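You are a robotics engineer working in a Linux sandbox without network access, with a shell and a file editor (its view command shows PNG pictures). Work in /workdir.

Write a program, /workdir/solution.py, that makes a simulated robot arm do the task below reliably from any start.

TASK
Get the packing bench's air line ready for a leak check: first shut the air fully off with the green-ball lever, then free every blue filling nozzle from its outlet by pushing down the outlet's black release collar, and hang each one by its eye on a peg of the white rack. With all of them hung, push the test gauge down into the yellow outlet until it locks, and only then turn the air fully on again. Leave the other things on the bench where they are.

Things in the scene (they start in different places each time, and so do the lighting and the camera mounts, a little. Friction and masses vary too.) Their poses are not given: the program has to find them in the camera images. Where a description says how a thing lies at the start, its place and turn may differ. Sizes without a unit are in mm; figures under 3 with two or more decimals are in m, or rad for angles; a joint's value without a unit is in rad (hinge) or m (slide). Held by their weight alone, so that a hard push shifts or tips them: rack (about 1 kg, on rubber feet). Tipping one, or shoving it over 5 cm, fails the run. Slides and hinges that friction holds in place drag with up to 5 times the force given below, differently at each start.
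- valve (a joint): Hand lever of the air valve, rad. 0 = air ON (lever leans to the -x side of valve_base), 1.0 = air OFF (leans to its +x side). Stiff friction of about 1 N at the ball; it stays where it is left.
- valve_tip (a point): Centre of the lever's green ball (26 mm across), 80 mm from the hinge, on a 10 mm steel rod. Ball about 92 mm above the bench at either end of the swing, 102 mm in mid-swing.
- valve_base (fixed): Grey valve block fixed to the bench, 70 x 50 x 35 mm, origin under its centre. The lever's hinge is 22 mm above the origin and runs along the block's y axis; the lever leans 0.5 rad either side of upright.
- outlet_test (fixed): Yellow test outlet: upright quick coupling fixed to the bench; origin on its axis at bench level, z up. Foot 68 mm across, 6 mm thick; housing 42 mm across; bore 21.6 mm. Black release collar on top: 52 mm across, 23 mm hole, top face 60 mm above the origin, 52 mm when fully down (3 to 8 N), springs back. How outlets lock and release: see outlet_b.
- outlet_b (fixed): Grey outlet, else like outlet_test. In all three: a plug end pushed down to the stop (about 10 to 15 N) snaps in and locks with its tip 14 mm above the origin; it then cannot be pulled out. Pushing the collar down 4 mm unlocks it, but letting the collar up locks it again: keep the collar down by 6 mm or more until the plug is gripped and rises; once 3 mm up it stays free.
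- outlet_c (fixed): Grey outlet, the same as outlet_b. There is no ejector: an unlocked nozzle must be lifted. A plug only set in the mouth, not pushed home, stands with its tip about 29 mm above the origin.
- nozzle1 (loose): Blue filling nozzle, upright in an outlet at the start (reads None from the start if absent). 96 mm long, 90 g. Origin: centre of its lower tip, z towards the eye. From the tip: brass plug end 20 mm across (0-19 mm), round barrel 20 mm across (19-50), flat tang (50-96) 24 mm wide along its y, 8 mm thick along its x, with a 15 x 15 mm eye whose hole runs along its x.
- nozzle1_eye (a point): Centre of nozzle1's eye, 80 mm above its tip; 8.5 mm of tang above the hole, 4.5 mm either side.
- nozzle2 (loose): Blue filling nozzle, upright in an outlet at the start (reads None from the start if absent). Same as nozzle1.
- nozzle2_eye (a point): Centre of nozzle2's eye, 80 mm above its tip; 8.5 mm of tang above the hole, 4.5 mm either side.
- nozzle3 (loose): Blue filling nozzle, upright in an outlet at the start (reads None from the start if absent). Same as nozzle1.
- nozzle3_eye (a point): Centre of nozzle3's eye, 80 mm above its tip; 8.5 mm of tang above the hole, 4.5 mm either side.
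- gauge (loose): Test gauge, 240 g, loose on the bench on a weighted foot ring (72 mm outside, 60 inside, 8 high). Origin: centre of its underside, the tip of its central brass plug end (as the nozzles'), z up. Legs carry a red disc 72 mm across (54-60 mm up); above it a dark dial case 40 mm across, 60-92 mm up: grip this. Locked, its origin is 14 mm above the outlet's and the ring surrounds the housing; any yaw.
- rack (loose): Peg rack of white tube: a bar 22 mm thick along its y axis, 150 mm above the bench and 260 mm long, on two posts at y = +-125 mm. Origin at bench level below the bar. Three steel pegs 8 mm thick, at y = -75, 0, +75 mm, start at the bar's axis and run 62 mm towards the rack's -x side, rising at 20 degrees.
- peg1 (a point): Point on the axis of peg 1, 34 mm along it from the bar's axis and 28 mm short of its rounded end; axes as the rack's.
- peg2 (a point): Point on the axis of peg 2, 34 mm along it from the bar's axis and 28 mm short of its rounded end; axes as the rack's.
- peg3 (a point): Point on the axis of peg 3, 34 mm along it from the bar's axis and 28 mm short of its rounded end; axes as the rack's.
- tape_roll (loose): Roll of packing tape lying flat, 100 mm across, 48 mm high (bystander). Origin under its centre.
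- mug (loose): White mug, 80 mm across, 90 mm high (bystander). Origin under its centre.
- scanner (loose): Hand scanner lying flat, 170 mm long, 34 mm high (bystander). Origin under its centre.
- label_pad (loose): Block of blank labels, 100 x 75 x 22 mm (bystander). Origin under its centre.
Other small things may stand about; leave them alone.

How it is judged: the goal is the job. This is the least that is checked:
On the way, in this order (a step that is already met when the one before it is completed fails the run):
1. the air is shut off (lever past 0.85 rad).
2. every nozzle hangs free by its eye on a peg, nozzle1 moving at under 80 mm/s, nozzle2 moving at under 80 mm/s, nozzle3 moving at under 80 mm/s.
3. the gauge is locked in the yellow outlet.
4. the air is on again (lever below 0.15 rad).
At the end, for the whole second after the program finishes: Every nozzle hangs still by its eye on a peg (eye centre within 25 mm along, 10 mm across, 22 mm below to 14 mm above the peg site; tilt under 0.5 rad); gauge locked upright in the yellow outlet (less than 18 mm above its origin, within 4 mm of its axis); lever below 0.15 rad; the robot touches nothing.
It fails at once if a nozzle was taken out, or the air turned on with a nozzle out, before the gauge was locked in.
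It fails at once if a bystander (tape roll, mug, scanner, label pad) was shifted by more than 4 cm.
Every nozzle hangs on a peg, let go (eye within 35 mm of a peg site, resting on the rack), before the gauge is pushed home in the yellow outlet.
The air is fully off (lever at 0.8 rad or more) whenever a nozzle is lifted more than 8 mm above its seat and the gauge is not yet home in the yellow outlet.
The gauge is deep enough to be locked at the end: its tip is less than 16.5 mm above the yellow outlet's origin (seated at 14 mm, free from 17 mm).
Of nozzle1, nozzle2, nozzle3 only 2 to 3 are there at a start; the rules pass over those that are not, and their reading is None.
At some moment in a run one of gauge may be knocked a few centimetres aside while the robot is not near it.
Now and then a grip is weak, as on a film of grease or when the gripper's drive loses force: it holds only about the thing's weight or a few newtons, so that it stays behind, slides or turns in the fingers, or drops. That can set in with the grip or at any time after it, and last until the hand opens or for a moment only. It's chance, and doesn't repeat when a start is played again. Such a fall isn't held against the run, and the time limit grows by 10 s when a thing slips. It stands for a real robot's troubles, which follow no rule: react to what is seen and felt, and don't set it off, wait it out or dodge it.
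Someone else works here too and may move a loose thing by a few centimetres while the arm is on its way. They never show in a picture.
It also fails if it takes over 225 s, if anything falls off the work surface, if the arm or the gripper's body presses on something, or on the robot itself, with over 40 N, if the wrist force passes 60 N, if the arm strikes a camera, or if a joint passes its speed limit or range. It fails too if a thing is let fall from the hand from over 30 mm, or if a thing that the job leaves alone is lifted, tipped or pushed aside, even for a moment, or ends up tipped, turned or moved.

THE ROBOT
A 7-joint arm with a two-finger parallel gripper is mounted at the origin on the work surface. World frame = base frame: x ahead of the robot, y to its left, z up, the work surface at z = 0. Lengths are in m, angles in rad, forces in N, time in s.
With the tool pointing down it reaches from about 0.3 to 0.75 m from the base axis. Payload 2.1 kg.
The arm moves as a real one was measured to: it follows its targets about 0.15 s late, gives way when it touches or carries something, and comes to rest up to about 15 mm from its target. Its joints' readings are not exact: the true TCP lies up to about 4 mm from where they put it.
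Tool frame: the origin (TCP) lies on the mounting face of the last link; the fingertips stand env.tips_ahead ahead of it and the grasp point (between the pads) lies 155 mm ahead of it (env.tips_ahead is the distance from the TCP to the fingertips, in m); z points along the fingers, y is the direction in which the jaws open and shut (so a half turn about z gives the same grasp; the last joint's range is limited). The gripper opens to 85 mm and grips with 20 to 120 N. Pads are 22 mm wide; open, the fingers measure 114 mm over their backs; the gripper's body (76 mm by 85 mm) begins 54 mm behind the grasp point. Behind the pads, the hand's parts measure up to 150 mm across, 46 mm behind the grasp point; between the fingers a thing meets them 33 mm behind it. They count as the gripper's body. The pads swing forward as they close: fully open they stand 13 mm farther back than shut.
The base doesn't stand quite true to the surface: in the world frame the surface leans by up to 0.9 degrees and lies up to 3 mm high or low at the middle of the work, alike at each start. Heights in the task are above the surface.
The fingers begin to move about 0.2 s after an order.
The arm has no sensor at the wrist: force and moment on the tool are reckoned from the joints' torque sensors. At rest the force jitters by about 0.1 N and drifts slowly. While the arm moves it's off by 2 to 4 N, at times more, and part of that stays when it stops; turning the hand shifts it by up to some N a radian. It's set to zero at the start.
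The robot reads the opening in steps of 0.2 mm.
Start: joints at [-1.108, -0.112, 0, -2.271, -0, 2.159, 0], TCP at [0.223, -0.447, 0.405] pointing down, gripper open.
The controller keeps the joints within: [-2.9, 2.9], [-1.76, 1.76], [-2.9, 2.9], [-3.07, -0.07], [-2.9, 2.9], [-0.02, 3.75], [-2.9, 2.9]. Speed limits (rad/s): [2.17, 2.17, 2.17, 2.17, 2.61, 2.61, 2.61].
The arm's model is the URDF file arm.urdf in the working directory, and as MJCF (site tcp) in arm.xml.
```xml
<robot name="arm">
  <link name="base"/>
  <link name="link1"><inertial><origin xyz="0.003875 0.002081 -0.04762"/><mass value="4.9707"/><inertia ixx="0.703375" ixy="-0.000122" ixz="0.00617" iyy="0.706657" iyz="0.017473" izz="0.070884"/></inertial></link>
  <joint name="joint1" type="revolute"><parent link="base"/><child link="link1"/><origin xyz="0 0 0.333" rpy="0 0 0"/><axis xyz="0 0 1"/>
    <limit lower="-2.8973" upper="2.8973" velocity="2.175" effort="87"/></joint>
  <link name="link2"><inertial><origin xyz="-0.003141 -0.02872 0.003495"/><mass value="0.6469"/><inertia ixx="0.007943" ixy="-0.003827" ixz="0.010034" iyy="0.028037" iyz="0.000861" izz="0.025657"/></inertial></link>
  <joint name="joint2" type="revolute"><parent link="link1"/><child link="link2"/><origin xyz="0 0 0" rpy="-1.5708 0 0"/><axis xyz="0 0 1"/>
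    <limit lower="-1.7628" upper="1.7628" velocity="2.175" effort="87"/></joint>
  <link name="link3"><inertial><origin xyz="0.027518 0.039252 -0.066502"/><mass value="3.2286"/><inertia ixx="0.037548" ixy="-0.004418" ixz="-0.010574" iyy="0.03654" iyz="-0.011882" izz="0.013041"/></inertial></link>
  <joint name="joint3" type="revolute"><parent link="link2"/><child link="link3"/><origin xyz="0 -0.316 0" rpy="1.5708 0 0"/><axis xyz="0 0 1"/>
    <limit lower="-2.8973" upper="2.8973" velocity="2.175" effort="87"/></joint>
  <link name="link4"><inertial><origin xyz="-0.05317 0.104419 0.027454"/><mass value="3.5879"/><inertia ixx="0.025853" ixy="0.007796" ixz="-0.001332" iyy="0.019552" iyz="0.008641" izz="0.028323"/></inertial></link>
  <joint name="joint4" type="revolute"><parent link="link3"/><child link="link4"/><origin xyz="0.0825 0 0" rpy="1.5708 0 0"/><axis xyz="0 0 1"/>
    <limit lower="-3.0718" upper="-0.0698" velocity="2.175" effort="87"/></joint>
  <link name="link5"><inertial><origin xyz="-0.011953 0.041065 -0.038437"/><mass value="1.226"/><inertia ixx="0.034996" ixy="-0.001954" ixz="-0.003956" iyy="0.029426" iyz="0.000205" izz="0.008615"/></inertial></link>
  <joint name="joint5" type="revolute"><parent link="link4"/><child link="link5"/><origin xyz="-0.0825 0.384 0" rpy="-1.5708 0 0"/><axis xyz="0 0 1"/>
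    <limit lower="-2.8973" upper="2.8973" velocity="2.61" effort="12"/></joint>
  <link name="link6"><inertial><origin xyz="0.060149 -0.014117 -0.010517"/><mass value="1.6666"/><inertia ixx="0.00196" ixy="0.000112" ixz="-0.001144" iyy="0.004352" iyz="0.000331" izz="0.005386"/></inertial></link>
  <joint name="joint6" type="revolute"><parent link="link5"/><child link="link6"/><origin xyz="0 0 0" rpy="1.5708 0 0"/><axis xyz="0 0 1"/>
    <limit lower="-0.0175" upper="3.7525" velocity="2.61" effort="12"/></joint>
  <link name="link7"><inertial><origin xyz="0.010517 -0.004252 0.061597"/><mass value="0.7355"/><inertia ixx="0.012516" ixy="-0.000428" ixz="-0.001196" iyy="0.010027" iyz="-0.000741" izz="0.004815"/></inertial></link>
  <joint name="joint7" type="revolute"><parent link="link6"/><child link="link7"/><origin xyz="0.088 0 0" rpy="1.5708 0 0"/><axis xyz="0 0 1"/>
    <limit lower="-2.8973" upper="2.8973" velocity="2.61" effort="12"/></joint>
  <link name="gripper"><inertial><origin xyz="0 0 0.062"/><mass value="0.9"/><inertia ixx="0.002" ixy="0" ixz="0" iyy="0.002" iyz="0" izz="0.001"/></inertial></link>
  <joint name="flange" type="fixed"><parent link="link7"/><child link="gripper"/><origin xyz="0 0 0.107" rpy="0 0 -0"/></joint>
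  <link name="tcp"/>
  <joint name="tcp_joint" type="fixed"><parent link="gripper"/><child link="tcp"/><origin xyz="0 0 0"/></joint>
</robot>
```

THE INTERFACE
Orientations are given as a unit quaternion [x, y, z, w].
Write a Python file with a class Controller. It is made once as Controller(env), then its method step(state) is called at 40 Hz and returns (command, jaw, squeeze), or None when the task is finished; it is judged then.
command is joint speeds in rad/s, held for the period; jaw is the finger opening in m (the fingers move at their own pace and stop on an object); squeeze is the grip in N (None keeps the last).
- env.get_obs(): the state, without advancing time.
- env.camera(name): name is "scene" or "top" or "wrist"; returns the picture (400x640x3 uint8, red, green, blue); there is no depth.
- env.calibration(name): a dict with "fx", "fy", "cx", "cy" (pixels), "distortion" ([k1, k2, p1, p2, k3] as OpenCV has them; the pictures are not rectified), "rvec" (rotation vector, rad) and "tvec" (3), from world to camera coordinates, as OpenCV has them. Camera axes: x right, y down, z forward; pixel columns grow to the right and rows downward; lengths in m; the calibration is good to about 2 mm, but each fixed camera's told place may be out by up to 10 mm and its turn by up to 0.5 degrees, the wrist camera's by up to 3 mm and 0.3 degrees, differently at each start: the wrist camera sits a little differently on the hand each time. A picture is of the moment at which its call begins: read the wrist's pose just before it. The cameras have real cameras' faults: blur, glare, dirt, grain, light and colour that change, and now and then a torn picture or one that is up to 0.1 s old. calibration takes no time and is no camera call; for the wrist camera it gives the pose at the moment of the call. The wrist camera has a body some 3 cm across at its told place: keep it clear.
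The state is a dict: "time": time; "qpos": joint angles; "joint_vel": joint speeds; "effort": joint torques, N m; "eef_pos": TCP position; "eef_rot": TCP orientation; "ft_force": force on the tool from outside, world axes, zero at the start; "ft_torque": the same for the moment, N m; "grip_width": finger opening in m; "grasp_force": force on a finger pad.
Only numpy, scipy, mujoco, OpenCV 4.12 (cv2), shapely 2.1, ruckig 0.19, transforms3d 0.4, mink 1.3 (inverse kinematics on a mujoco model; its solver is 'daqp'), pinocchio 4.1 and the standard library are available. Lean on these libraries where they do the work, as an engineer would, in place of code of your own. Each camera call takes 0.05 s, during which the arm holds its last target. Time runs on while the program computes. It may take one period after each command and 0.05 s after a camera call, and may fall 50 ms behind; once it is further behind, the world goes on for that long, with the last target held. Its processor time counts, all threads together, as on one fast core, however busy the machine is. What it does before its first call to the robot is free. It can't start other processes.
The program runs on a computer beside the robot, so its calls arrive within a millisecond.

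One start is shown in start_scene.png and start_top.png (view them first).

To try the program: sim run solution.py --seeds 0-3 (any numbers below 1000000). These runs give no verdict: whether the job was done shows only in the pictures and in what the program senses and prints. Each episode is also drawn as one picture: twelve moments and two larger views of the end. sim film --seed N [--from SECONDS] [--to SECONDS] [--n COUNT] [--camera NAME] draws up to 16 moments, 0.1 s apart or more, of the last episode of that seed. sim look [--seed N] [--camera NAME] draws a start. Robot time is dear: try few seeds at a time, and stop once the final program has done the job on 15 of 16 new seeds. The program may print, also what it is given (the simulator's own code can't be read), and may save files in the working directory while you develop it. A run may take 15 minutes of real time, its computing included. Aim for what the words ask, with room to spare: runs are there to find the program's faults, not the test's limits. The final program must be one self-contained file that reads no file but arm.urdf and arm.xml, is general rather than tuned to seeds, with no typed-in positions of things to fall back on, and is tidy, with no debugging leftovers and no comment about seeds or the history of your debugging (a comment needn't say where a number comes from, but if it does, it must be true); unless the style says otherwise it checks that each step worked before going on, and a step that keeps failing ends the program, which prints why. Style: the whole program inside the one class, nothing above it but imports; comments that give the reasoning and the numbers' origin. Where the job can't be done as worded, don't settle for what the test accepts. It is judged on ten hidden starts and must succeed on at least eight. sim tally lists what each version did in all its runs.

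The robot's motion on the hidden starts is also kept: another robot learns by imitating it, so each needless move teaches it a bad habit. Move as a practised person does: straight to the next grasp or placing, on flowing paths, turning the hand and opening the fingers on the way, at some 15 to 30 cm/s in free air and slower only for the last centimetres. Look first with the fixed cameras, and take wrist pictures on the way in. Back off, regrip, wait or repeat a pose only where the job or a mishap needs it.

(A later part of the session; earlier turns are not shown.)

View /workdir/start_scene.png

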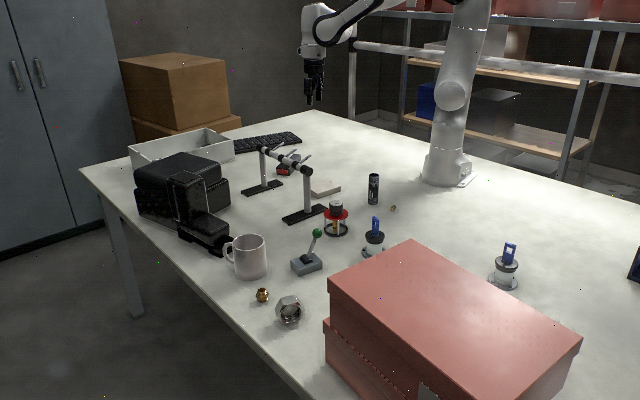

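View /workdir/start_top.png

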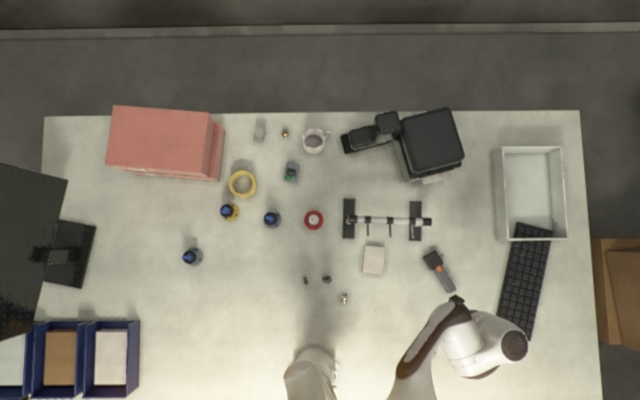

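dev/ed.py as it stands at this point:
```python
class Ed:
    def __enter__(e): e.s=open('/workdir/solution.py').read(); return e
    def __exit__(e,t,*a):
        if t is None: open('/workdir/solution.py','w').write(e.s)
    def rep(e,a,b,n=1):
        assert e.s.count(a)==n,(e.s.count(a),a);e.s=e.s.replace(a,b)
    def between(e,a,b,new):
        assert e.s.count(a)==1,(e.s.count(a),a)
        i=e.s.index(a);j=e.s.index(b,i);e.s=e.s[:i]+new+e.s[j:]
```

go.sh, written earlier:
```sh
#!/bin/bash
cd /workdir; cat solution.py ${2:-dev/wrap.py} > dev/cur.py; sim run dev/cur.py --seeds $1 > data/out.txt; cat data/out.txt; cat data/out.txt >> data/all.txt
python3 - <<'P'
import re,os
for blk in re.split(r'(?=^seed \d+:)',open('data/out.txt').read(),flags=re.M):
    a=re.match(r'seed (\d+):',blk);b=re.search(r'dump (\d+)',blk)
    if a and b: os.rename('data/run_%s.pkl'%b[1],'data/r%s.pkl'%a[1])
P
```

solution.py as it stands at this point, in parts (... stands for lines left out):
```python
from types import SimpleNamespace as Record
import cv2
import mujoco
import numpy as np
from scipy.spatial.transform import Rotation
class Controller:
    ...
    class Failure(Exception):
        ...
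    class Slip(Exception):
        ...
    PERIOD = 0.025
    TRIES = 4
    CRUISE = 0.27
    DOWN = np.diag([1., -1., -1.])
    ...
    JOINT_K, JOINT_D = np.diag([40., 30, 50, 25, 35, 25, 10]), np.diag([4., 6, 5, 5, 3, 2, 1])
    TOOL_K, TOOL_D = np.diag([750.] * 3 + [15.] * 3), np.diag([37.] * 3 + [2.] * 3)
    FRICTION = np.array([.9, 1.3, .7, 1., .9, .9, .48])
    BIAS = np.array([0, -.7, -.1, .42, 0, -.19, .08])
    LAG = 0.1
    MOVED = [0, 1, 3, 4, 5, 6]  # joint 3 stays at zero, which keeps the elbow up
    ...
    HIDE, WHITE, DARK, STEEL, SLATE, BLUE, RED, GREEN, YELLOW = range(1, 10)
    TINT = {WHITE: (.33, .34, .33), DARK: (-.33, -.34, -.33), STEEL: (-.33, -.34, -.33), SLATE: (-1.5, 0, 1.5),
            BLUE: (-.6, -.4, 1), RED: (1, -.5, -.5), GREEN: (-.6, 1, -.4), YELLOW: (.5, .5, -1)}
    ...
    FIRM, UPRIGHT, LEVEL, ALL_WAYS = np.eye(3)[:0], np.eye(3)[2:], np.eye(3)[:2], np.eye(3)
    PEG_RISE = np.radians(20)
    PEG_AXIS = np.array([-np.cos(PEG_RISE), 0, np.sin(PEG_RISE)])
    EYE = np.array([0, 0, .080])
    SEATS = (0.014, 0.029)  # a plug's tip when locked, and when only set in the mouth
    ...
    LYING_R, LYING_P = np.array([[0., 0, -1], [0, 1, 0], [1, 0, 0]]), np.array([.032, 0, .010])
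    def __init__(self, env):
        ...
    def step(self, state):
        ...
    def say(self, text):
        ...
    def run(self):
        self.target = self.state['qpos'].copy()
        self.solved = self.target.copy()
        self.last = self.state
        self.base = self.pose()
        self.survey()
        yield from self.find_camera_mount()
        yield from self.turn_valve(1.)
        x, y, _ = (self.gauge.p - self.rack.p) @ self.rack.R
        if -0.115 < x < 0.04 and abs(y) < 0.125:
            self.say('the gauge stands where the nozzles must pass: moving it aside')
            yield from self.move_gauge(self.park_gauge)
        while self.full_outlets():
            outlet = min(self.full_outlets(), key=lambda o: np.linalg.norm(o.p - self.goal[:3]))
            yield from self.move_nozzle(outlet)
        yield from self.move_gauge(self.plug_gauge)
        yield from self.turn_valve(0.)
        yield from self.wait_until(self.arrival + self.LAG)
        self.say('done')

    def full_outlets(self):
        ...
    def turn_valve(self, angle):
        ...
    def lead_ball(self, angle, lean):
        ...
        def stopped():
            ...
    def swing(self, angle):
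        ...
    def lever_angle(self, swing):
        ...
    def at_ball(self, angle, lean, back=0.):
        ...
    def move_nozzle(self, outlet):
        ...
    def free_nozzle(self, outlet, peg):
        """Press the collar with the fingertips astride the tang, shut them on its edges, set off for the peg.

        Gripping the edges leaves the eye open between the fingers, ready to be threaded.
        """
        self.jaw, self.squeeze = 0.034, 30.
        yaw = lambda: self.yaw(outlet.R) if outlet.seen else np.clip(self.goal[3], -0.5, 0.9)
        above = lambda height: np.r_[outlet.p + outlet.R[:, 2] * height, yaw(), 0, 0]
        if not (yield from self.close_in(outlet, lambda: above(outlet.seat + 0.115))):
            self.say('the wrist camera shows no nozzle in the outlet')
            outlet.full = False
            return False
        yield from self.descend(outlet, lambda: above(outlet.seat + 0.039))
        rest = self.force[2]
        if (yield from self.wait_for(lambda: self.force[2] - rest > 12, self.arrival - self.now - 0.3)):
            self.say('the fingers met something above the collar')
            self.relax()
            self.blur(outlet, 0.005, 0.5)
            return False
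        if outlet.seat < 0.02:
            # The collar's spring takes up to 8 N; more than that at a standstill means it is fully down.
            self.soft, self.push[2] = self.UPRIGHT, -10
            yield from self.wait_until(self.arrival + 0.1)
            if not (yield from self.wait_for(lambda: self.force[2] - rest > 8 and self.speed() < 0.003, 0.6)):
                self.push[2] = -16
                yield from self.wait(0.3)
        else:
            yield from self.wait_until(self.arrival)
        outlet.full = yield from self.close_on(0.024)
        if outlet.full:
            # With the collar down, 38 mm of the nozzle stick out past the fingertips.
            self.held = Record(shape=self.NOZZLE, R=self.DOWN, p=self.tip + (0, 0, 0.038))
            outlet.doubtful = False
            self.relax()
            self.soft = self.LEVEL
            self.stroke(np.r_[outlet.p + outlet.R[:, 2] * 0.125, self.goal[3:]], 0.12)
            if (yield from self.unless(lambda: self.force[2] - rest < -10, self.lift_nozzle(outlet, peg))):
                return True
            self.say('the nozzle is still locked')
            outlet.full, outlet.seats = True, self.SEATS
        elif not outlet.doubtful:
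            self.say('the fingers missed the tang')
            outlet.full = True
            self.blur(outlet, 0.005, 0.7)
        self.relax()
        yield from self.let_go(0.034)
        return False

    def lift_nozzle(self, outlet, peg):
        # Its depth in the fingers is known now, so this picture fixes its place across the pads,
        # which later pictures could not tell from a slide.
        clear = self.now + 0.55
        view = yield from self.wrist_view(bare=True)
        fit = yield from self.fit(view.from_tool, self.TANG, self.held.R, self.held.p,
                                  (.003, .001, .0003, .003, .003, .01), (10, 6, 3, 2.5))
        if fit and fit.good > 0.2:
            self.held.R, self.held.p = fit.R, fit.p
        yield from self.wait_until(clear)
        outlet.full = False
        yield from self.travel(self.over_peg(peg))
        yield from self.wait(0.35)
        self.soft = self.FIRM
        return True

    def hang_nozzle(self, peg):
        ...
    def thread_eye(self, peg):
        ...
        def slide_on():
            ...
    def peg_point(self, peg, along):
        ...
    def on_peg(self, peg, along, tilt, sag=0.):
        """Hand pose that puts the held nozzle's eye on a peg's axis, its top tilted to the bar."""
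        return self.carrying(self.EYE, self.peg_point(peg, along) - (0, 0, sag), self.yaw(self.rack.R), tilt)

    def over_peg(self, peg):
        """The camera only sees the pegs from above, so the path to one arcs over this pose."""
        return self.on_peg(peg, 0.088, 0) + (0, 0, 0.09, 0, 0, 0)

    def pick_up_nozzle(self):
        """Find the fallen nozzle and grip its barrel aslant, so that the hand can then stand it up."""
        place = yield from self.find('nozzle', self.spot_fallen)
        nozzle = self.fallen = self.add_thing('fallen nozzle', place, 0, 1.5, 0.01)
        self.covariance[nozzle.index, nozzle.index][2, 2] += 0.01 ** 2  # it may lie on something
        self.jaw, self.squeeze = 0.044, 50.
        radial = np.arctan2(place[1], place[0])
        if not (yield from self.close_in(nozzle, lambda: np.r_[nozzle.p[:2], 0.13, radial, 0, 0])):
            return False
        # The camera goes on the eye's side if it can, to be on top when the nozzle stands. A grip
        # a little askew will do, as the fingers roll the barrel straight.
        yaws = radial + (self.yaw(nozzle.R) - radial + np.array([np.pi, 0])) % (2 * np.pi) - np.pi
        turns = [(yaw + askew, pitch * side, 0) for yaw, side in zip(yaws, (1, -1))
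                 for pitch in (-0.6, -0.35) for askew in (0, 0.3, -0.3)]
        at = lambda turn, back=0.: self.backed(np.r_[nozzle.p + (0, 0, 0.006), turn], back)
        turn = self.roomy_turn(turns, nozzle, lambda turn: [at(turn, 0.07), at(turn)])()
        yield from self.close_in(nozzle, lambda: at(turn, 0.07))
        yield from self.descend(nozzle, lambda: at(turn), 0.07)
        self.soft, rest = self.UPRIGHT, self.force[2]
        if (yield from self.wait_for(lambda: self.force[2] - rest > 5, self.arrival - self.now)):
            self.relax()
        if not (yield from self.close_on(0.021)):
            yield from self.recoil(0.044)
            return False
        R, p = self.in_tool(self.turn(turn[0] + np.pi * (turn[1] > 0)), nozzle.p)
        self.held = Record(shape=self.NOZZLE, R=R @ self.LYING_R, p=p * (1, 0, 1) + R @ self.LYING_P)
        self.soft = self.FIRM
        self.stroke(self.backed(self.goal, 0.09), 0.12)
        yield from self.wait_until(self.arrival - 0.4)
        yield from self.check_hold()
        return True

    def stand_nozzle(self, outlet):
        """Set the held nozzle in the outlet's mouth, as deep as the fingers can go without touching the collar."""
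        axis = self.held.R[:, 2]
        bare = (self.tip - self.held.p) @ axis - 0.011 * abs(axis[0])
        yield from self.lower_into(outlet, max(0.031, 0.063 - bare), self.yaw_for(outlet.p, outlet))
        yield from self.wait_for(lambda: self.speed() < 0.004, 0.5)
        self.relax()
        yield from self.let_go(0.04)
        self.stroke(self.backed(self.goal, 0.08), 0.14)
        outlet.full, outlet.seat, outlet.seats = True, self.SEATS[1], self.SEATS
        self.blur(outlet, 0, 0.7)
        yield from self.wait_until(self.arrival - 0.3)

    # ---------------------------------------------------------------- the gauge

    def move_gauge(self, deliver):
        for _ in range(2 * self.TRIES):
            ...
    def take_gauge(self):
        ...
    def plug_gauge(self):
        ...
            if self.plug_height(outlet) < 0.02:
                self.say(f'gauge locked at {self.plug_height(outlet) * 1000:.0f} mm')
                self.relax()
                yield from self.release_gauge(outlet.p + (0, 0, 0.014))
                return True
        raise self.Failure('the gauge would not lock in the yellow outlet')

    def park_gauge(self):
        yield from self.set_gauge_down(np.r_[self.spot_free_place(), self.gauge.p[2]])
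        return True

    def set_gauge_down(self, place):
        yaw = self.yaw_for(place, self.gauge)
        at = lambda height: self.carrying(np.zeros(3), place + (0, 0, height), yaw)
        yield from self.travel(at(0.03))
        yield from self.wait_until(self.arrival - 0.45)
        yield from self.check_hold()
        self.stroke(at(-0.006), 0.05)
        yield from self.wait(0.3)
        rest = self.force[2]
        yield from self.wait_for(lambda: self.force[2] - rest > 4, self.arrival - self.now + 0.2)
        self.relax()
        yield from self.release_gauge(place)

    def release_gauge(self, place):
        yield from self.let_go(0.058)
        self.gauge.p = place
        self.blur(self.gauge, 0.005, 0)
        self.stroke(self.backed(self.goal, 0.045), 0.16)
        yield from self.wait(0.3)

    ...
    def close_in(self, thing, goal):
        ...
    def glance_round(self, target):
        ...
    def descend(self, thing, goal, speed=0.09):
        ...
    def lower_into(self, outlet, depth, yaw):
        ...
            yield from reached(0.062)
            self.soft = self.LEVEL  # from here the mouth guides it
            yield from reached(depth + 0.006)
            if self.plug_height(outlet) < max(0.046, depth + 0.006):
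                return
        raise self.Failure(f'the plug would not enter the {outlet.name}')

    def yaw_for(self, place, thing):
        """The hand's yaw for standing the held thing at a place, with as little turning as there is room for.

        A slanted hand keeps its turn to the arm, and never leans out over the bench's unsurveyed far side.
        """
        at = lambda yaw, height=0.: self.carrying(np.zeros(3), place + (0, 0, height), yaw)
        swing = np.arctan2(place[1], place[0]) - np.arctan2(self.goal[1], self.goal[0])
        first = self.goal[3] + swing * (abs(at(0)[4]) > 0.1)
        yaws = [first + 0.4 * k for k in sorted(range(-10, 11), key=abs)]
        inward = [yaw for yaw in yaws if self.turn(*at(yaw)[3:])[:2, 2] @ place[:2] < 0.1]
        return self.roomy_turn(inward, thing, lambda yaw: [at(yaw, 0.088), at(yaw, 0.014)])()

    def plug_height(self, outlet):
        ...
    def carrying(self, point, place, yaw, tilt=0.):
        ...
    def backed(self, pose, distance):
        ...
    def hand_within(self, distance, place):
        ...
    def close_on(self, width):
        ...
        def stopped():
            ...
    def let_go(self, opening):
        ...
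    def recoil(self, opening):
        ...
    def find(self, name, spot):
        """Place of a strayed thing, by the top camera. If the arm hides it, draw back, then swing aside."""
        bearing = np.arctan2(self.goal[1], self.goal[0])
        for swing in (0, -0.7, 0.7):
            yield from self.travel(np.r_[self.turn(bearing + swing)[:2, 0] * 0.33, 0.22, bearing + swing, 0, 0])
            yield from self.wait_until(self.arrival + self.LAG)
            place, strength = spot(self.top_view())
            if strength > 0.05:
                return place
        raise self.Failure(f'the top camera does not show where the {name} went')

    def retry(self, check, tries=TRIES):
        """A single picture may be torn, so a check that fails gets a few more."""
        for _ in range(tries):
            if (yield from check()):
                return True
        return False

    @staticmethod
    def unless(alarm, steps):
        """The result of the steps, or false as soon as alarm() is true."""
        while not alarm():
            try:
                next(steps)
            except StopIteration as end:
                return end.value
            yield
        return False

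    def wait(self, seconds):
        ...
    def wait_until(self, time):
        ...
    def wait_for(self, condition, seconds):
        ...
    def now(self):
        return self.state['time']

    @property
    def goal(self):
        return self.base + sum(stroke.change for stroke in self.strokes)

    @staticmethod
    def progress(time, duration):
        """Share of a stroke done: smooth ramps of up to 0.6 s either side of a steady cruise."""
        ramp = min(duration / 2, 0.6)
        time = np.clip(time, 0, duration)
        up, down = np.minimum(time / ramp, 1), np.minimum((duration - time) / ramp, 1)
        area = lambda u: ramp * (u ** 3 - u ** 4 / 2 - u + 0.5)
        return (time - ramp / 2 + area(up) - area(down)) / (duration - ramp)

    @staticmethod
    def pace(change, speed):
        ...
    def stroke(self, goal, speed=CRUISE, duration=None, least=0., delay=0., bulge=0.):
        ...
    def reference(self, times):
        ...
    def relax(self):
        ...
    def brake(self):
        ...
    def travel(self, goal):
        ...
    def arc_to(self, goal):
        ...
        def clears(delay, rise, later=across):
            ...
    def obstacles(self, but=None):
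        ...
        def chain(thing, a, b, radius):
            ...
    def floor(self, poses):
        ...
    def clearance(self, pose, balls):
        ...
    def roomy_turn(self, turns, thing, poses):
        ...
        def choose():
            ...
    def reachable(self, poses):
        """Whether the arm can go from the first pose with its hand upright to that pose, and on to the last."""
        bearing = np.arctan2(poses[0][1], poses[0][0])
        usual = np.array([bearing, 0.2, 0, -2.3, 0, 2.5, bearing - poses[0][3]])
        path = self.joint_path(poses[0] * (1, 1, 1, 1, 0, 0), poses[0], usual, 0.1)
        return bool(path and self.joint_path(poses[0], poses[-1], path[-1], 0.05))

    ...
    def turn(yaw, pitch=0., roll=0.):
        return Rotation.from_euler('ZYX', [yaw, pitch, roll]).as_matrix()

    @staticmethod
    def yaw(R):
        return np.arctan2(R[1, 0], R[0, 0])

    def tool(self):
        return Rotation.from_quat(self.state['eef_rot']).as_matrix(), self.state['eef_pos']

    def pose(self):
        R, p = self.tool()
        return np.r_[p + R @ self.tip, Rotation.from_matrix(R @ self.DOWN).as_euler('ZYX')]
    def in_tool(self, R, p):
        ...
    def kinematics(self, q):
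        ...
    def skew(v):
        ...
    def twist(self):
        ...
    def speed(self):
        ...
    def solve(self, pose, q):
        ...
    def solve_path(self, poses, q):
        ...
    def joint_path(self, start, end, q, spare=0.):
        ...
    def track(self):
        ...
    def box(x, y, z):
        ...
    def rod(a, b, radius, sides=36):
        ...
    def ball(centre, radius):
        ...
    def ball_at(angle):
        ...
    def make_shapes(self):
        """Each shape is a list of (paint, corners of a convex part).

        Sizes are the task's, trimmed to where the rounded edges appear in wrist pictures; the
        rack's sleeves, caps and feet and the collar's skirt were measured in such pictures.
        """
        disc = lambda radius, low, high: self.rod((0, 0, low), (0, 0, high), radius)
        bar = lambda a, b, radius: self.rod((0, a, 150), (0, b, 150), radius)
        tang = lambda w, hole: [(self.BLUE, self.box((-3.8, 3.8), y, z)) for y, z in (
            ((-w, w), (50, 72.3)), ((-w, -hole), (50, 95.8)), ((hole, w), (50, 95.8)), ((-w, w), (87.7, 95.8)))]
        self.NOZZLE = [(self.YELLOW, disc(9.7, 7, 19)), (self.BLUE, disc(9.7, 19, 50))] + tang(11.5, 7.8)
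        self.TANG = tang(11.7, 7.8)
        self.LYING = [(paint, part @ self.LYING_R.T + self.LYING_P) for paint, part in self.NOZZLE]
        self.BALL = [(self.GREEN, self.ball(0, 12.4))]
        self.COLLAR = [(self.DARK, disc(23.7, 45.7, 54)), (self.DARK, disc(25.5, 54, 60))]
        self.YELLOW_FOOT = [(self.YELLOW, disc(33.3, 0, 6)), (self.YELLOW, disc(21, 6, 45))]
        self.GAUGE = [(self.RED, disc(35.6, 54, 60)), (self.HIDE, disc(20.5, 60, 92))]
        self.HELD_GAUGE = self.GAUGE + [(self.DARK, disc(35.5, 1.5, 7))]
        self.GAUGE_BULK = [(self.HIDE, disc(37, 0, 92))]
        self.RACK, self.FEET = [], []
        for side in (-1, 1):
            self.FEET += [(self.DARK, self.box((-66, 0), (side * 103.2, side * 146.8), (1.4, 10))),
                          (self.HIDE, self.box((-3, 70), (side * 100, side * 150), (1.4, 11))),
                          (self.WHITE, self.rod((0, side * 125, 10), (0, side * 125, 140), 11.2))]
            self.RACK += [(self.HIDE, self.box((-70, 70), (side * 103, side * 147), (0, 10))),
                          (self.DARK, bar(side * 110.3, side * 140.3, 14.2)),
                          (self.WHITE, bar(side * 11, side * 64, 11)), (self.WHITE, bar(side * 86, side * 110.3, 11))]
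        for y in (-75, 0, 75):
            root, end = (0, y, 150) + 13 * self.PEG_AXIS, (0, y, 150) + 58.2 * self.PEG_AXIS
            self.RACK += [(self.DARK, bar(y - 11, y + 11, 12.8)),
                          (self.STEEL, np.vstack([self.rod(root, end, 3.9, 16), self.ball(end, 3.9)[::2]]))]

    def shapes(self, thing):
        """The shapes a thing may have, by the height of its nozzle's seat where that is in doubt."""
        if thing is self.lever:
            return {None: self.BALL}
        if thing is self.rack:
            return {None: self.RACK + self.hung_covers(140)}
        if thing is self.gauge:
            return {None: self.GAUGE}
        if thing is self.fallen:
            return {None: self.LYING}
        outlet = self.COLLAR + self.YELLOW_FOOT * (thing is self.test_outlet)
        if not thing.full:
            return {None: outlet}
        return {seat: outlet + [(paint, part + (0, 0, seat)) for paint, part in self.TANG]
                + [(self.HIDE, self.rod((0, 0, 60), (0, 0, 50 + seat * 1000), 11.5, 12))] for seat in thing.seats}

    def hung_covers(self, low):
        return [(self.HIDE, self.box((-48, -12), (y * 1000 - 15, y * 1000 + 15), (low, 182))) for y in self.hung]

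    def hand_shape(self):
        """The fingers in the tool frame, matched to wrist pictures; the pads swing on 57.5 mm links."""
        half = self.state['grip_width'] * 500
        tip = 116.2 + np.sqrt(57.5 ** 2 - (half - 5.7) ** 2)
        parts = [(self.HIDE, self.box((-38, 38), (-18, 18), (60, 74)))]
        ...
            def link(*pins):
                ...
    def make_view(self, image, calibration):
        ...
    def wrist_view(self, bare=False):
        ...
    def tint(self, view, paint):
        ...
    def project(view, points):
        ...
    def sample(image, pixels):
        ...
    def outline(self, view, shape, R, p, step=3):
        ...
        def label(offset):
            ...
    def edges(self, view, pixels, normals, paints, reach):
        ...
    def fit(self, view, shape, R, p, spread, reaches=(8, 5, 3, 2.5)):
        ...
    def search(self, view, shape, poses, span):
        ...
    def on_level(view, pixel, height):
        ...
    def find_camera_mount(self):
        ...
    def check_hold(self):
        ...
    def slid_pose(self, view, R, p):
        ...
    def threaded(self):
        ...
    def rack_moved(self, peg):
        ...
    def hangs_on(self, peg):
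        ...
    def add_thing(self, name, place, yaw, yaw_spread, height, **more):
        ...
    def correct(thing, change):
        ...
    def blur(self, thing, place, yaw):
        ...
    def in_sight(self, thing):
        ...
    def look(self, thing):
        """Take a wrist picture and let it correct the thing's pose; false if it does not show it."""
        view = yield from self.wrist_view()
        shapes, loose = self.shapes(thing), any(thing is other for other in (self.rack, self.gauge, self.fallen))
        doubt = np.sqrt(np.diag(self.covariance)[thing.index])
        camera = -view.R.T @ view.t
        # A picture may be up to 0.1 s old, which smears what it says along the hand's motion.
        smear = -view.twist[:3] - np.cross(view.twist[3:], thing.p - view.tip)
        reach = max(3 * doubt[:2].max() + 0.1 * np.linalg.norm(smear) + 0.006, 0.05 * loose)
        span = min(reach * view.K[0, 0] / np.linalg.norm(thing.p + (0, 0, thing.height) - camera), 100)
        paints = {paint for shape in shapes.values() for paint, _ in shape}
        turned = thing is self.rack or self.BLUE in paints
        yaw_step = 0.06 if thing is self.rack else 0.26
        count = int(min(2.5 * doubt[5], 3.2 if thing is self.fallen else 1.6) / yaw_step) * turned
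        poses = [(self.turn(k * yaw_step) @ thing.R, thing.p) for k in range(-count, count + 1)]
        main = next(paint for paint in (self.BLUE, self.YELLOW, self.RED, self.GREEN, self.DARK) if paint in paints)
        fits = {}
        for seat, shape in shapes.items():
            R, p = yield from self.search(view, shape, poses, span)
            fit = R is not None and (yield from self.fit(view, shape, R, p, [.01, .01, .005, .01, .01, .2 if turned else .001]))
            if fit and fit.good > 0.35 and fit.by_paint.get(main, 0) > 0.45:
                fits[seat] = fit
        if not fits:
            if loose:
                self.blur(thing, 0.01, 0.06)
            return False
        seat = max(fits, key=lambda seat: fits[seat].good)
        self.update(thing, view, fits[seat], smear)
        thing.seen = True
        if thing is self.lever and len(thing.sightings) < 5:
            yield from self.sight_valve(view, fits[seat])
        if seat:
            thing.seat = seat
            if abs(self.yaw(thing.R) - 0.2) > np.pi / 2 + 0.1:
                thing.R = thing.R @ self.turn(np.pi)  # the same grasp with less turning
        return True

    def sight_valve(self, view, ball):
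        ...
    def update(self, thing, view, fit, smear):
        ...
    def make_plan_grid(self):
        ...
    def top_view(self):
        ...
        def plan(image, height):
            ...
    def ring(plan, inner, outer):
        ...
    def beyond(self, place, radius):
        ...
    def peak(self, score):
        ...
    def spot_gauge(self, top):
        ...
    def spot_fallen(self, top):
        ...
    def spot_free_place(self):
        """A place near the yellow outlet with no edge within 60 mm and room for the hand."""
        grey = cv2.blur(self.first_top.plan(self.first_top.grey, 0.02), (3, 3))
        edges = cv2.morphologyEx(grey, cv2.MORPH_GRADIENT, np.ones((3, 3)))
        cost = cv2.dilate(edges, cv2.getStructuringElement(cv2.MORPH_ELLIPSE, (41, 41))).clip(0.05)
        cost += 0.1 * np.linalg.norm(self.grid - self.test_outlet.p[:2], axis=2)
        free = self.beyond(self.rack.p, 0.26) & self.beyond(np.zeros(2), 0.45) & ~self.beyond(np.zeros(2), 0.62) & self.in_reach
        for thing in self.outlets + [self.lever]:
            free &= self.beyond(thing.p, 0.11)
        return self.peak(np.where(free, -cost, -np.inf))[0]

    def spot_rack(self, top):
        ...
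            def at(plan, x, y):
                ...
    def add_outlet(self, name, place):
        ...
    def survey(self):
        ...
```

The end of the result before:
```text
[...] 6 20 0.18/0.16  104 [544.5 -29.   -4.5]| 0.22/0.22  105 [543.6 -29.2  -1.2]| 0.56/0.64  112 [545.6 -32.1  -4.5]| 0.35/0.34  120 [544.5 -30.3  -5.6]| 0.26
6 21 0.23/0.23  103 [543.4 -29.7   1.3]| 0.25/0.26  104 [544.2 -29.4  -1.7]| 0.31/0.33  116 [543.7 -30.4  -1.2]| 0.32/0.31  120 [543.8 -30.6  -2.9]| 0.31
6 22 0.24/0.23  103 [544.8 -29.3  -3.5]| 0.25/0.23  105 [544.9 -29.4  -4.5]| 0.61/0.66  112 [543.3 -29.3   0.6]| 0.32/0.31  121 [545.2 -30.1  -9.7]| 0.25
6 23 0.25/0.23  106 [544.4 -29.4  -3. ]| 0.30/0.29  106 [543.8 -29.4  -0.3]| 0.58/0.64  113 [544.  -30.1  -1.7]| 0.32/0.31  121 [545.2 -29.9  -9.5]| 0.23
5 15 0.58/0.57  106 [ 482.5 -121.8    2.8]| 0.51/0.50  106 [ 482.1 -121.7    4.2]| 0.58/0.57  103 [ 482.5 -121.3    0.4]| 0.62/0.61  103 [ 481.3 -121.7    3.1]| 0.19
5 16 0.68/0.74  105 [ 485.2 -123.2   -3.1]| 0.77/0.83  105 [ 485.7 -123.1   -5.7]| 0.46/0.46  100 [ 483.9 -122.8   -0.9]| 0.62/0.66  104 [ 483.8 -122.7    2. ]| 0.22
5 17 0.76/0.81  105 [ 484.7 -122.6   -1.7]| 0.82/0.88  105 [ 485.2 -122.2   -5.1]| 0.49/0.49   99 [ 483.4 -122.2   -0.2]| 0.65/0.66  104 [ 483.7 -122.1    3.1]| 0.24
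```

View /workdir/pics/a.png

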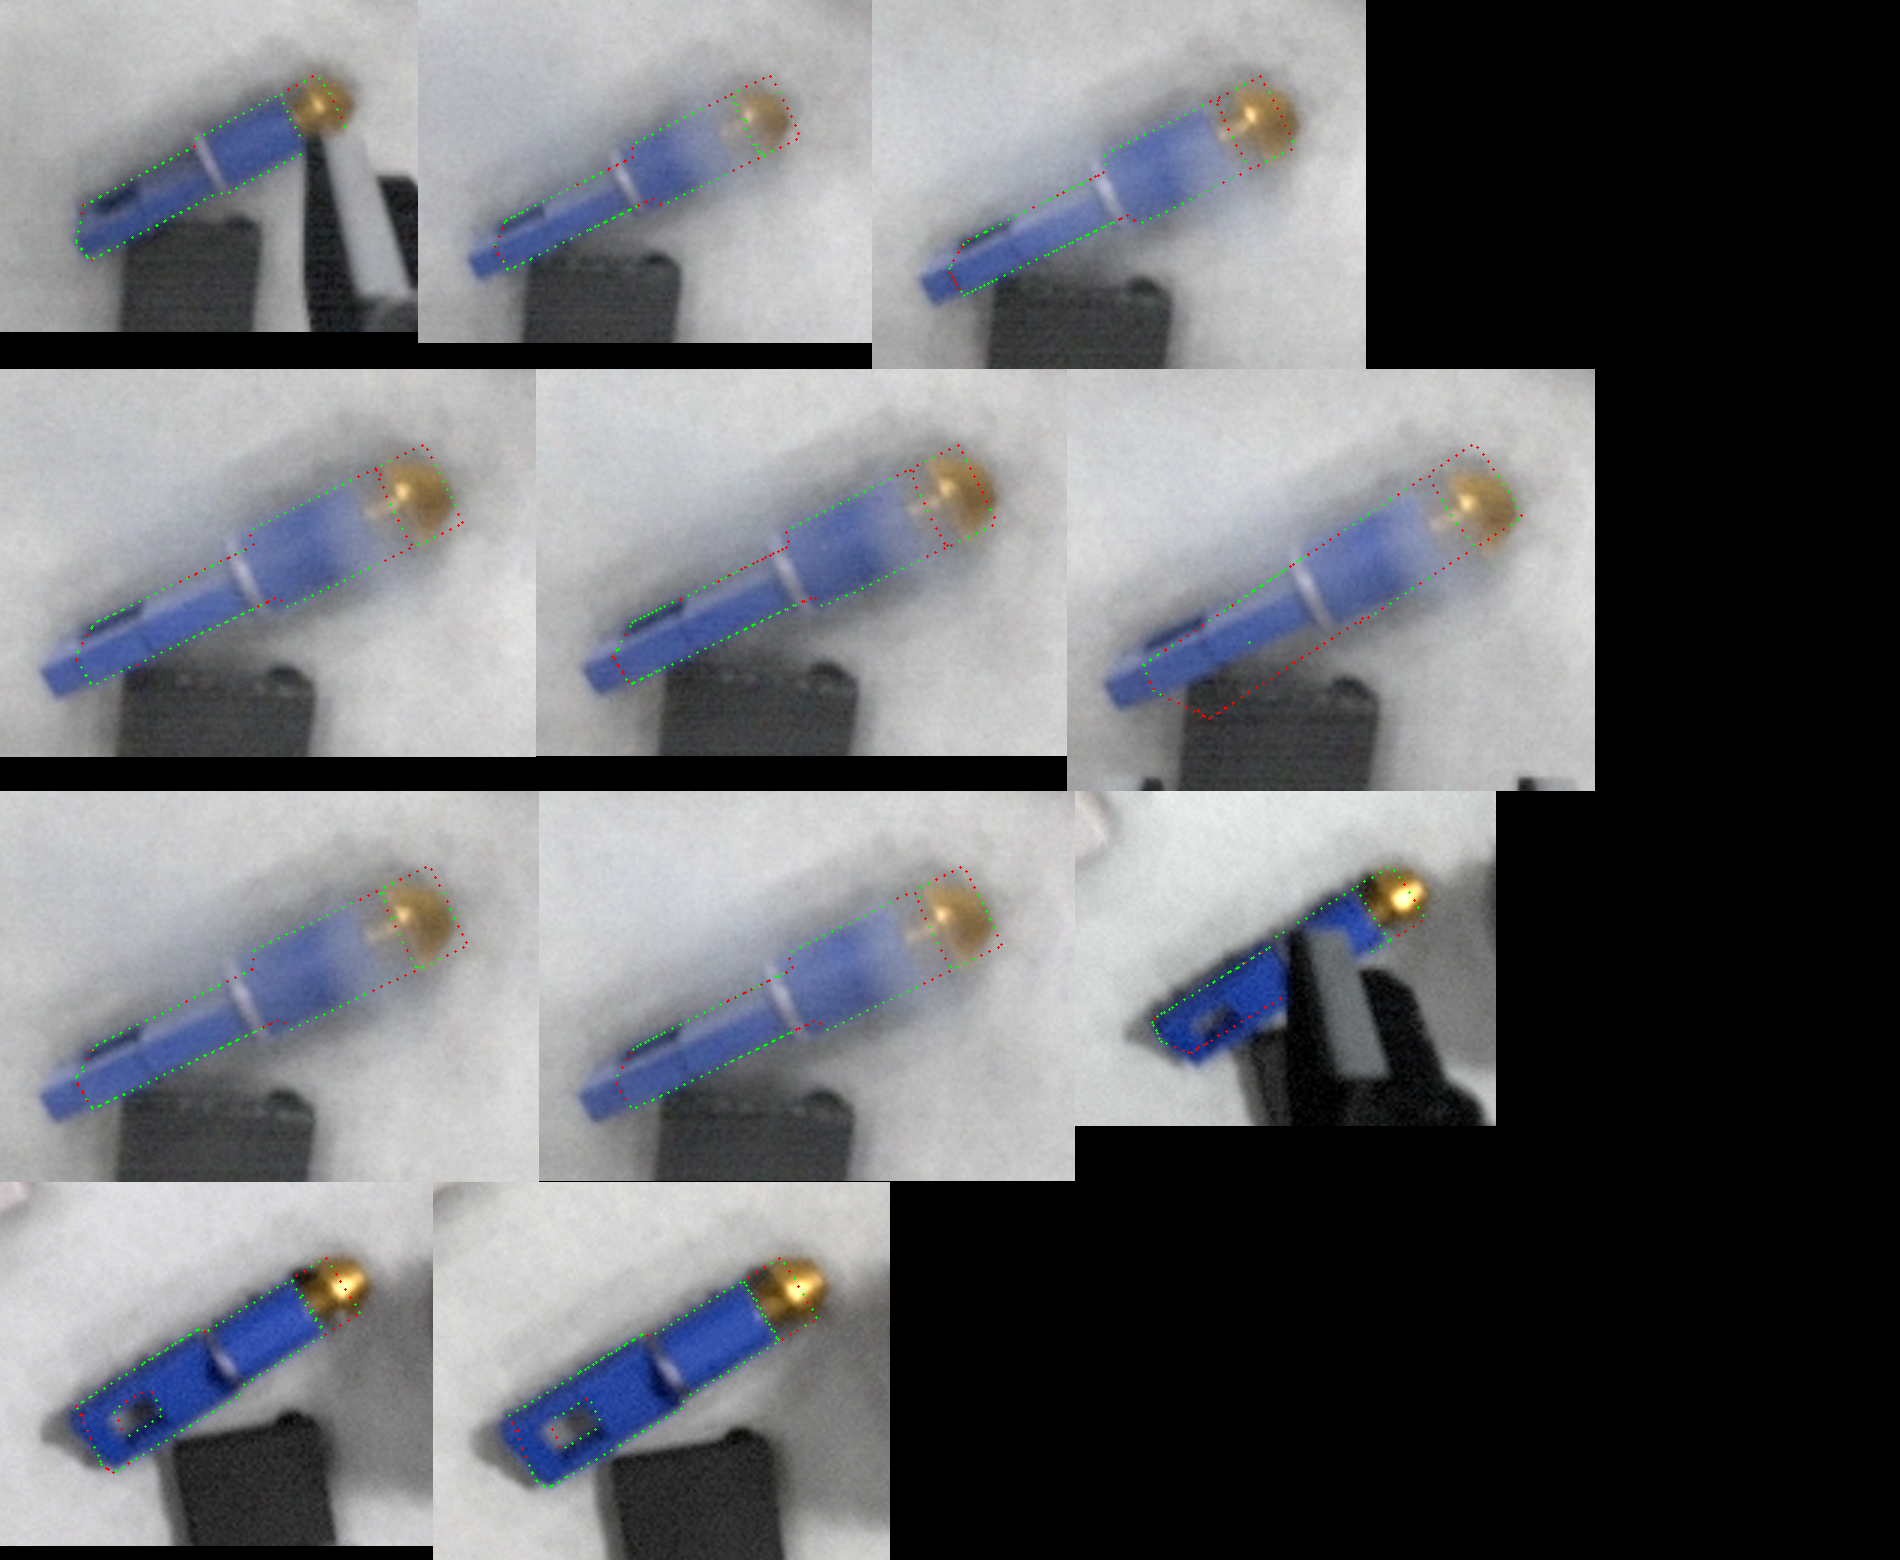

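```bash
cd /workdir && python3 - <<'EOF'
import sys;sys.path.insert(0,'dev')
from ed import Ed
with Ed() as e:
    e.rep("        self.NOZZLE = [(self.YELLOW, disc(9.7, 7, 19)),","        plug = np.vstack([disc(4, 1, 2), disc(9.6, 8.5, 13), disc(7, 18, 19)])\n        self.NOZZLE = [(self.YELLOW, plug),")
    e.between("        self.LYING = [","        self.BALL","")
    e.between("    def shapes(self, thing):","    def hung_covers",'''    def shapes(self, thing):
        """The shapes a thing may have, each with what it would say about the thing."""
        if thing is self.lever:
            return [(self.BALL, {})]
        if thing is self.rack:
            return [(self.RACK + self.hung_covers(140), {})]
        if thing is self.gauge:
            return [(self.GAUGE, {})]
        if thing is self.fallen:
            rolls = [self.LYING_R @ self.turn(roll) for roll in np.radians([0, 45, 90, 135])]
            return [([(paint, part @ R.T + self.LYING_P) for paint, part in self.NOZZLE], {'roll': R}) for R in rolls]
        outlet = self.COLLAR + self.YELLOW_FOOT * (thing is self.test_outlet)
        if not thing.full:
            return [(outlet, {})]
        return [(outlet + [(paint, part + (0, 0, seat)) for paint, part in self.TANG]
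                 + [(self.HIDE, self.rod((0, 0, 60), (0, 0, 50 + seat * 1000), 11.5, 12))], {'seat': seat})
                for seat in thing.seats]

''')
    e.rep("{paint for shape in shapes.values() for paint, _ in shape}","{paint for paint, _ in shapes[0][0]}")
    e.rep("        fits = {}\n        for seat, shape in shapes.items():","        fits = []\n        for shape, facts in shapes:")
    e.rep("fits[seat] = fit","fits.append((fit, facts))")
    e.between("        seat = max(fits","        return True\n\n    def sight_valve",'''        fit, facts = max(fits, key=lambda pair: pair[0].good)
        self.update(thing, view, fit, smear)
        vars(thing).update(facts, seen=True)
        if thing is self.lever and len(thing.sightings) < 5:
            yield from self.sight_valve(view, fit)
        if 'seat' in facts and abs(self.yaw(thing.R) - 0.2) > np.pi / 2 + 0.1:
            thing.R = thing.R @ self.turn(np.pi)  # the same grasp with less turning
''')
    e.between("    def pick_up_nozzle(self):","    def stand_nozzle",'''    def pick_up_nozzle(self):
        """Find the fallen nozzle and grip its barrel, leaning over its eye so that the hand can then stand it up."""
        place = yield from self.find('nozzle', self.spot_fallen)
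        nozzle = self.fallen = self.add_thing('fallen nozzle', place, 0, 1.5, 0.01)
        self.covariance[nozzle.index, nozzle.index][2, 2] += 0.01 ** 2  # it may lie on something
        self.jaw, self.squeeze = 0.038, 50.
        bearing = self.bearing(place)
        above = lambda: np.r_[nozzle.p[:2], self.floor(np.r_[nozzle.p, bearing, 0, 0][None]), bearing, 0, 0]
        if not (yield from self.close_in(nozzle, above)):
            self.say('the wrist camera does not show the fallen nozzle')
            return False
        # The camera goes on the eye's side if it can, to be on top when the nozzle stands. A grip
        # a little askew will do, as the fingers roll the barrel straight.
        yaws = bearing + (self.yaw(nozzle.R) - bearing + np.array([np.pi, 0])) % (2 * np.pi) - np.pi
        grips = [(yaw + askew, -side * lean, side) for leans in ((0.6, 0.35), (0, -0.35, -0.7))
                 for yaw, side in zip(yaws, (1, -1)) for lean in leans for askew in (0, 0.25, -0.25)]
        at = lambda grip, back=0.: self.backed(np.r_[nozzle.p + (0, 0, 0.004), grip[:2], 0], back)
        yaw, pitch, side = grip = self.roomy_turn(grips, nozzle, lambda grip: [at(grip, 0.1), at(grip)])()
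        yield from self.close_in(nozzle, lambda: at(grip, 0.1))
        yield from self.descend(nozzle, lambda: at(grip))
        yield from self.wait_until(self.arrival - 0.5)
        self.soft, rest = self.UPRIGHT, self.force[2]
        if (yield from self.wait_for(lambda: self.force[2] - rest > 8, self.arrival - self.now)):
            self.relax()
        if not (yield from self.close_on(0.021)):
            self.say('the fingers missed the fallen nozzle')
            yield from self.recoil(0.038)
            return False
        R, p = self.in_tool(self.turn(yaw) * (side, side, 1), nozzle.p)
        self.held = Record(shape=self.NOZZLE, R=R @ nozzle.roll, p=p * (1, 0, 1) + R @ self.LYING_P)
        self.soft, height = self.FIRM, self.pose()[2] - nozzle.p[2]
        self.stroke(self.backed(self.goal, 0.1), 0.12)
        yield from self.wait_until(self.arrival - 0.4)
        if side * pitch > -0.3:
            self.say('no room to lean over its eye: laying it down in the open')
            place = self.spot_free_place()
            yaw = self.bearing(place) + np.copysign(np.pi / 2, yaw - bearing)
            yield from self.set_down(lambda rise: np.r_[place + (0, 0, height + rise), yaw, pitch, 0])
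            yield from self.let_go(0.038)
            return False
        yield from self.check_hold()
        return True

''')
    e.between("    def park_gauge(self):","    def release_gauge",'''    def set_gauge_down(self, place):
        yaw = self.yaw_for(place, self.gauge)
        yield from self.set_down(lambda rise: self.carrying(np.zeros(3), place + (0, 0, rise), yaw))
        yield from self.release_gauge(place)
        return True

''')
    e.rep("self.move_gauge(self.park_gauge)","self.move_gauge(lambda: self.set_gauge_down(self.spot_free_place()))")
    e.rep("    def yaw_for(self",'''    def set_down(self, at):
        """Carry the held thing to at(0), and lower it until the bench is felt."""
        yield from self.travel(at(0.03))
        yield from self.wait_until(self.arrival - 0.45)
        yield from self.check_hold()
        self.stroke(at(-0.006), 0.05)
        yield from self.wait(0.3)
        rest = self.force[2]
        yield from self.wait_for(lambda: self.force[2] - rest > 4, self.arrival - self.now + 0.2)
        self.relax()

    def yaw_for(self''')
    e.rep("swing = np.arctan2(place[1], place[0]) - np.arctan2(self.goal[1], self.goal[0])","swing = self.bearing(place) - self.bearing(self.goal)")
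    e.rep("bearing = np.arctan2(self.goal[1], self.goal[0])","bearing = self.bearing(self.goal)")
    e.rep("bearing = np.arctan2(poses[0][1], poses[0][0])","bearing = self.bearing(poses[0])")
    e.rep("    def tool(self):",'''    @staticmethod
    def bearing(place):
        return np.arctan2(place[1], place[0])

    def tool(self):''')
    e.rep("for thing in self.outlets + [self.lever]:","for thing in self.outlets + [self.lever, self.gauge]:")
    e.rep("        return self.peak(np.where(free, -cost, -np.inf))[0]\n","""        x, y = self.peak(np.where(free, -cost, -np.inf))[0]
        return np.array([x, y, self.bench[:3] @ (1, y, 0.5 - x)])
""")
EOF
cat dev/wrap.py dev/drop.py > dev/wrapdrop.py; sed -i 's/1.3,)/0.75,)/' dev/wrapdrop.py; dev/go.sh 5,6 dev/wrapdrop.py
```

```text
seed 5: ran (96.9 s, 0.85 s of it while the program computed)
  peaks (forces smoothed over 0.04 s; joint_speed as a share of its limit): {'wrist_N': 16.98, 'joint_speed': 0.54}; upsets: ['gauge knocked at 18.3 s']
  printed:
      0.1 s  3 nozzles seen
      4.2 s     grip 24.2 mm 28 N, z over outlet 84.8
      6.1 s  air off, lever at 1.00 rad
     10.5 s     grip 24.6 mm 20 N, z over outlet 52.5
     11.5 s     hold [-0.1, 0.4, 131.2] pitch 0.00 shift 0.4 good 0.54
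     12.8 s  the nozzle slipped
     21.7 s     grip 19.5 mm 46 N, z over outlet 8.7
     22.7 s  no room to lean over its eye: laying it down in the open
     25.4 s     hold [-51.1, -1.1, 186.0] pitch -1.92 shift 4.5 good 0.23
     35.3 s     grip 18.1 mm 52 N, z over outlet 5.4
     36.4 s  no room to lean over its eye: laying it down in the open
     37.0 s     hold [-46.9, -0.1, 165.4] pitch -1.51 shift 2.6 good 0.66
     46.9 s     grip 17.9 mm 51 N, z over outlet 7.4
     47.5 s  the nozzle slipped
     56.6 s     grip 17.9 mm 52 N, z over outlet 7.5
     57.7 s  no room to lean over its eye: laying it down in the open
     58.4 s     hold [-47.0, 0.3, 165.9] pitch -1.51 shift 1.9 good 0.67
     68.2 s     grip 17.9 mm 52 N, z over outlet 7.2
     69.3 s  no room to lean over its eye: laying it down in the open
     70.0 s     hold [-47.3, 0.1, 165.2] pitch -1.50 shift 2.4 good 0.67
     79.8 s     grip 18.1 mm 52 N, z over outlet 6.1
     80.9 s  no room to lean over its eye: laying it down in the open
     81.5 s     hold [-46.6, 0.1, 167.1] pitch -1.54 shift 1.7 good 0.70
     91.5 s     grip 18.1 mm 52 N, z over outlet 4.9
     92.5 s  no room to lean over its eye: laying it down in the open
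     93.6 s     hold [-45.0, 0.1, 168.8] pitch -1.55 shift 3.3 good 0.74
    Stopped at 94.8 s: a nozzle could not be hung
    dump 5541
seed 6: ran (103.36 s, 1.48 s of it while the program computed)
  peaks (forces smoothed over 0.04 s; joint_speed as a share of its limit): {'wrist_N': 28.35, 'joint_speed': 0.65}; upsets: ['gauge knocked at 6.9 s']
  printed:
      0.1 s  3 nozzles seen
      4.5 s     grip 24.2 mm 28 N, z over outlet 84.6
      6.3 s  air off, lever at 0.99 rad
      9.2 s     grip 23.9 mm 29 N, z over outlet 53.3
     10.2 s     hold [0.0, 0.6, 132.1] pitch 0.00 shift 1.1 good 0.56
     11.5 s  the nozzle slipped
     20.4 s     grip 17.9 mm 52 N, z over outlet 9.6
     21.4 s  no room to lean over its eye: laying it down in the open
     23.9 s     hold [-46.2, 0.2, 185.4] pitch -1.95 shift 1.2 good 0.77
     35.1 s     grip 17.9 mm 52 N, z over outlet 8.8
     36.3 s     hold [-40.7, 0.6, 148.8] pitch -1.14 shift 3.8 good 0.68
     38.4 s     hold [-40.4, 1.0, 151.1] pitch -1.17 shift 2.3 good 0.52
     44.9 s     grip 23.5 mm 32 N, z over outlet 68.5
     45.9 s     hold [2.3, -0.1, 135.0] pitch 0.04 shift 3.7 good 0.61
     48.9 s     hold [2.7, 0.0, 135.5] pitch 0.04 shift 0.7 good 0.60
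     51.6 s  nozzle hung
     55.7 s     grip 24.6 mm 20 N, z over outlet 52.9
     56.3 s  the nozzle is still locked
     58.9 s     grip 24.6 mm 18 N, z over outlet 51.8
     59.9 s     hold [-0.7, 0.8, 131.7] pitch 0.00 shift 0.8 good 0.59
     59.9 s  the nozzle slides in the fingers: putting it back
     60.3 s     hold [-0.6, 0.8, 131.8] pitch 0.00 shift 0.2 good 0.65
     65.4 s     grip 23.7 mm 30 N, z over outlet 68.3
     66.4 s     hold [0.3, 0.1, 135.2] pitch 0.00 shift 3.8 good 0.56
     68.8 s     hold [0.8, 0.3, 135.5] pitch 0.01 shift 0.6 good 0.60
     71.6 s  nozzle hung
     76.2 s     grip 23.7 mm 29 N, z over outlet 53.0
     77.2 s     hold [-2.1, 0.7, 132.1] pitch -0.01 shift 0.6 good 0.67
     80.2 s     hold [-1.9, 0.3, 134.9] pitch -0.01 shift 2.8 good 0.49
     82.9 s  nozzle hung
     85.6 s     grip 38.4 mm 60 N, z over outlet 67.3
     86.2 s     hold [1.1, 0.4, 240.9] pitch -0.00 shift 1.1 good 0.93
     86.2 s  the gauge slides in the fingers: setting it down
     86.5 s     hold [0.8, 0.3, 240.4] pitch 0.00 shift 0.6 good 0.93
     89.7 s     grip 38.4 mm 61 N, z over outlet 67.2
     90.3 s     hold [0.7, 0.3, 240.5] pitch -0.00 shift 0.6 good 0.94
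     92.7 s     hold [0.3, 0.3, 240.1] pitch 0.00 shift 0.5 good 0.90
     95.3 s     hold [-0.0, 0.4, 240.8] pitch 0.01 shift 0.8 good 0.94
     95.3 s  gauge locked at 15 mm
     98.2 s     grip 24.2 mm 28 N, z over outlet 84.6
    100.1 s  air on, lever at 0.00 rad
    100.7 s  done
    dump 5542
seed 5 drawn, picture: /workdir/pics/film_57_5.png
seed 6 drawn, picture: /workdir/pics/film_57_6.png
2 run
```

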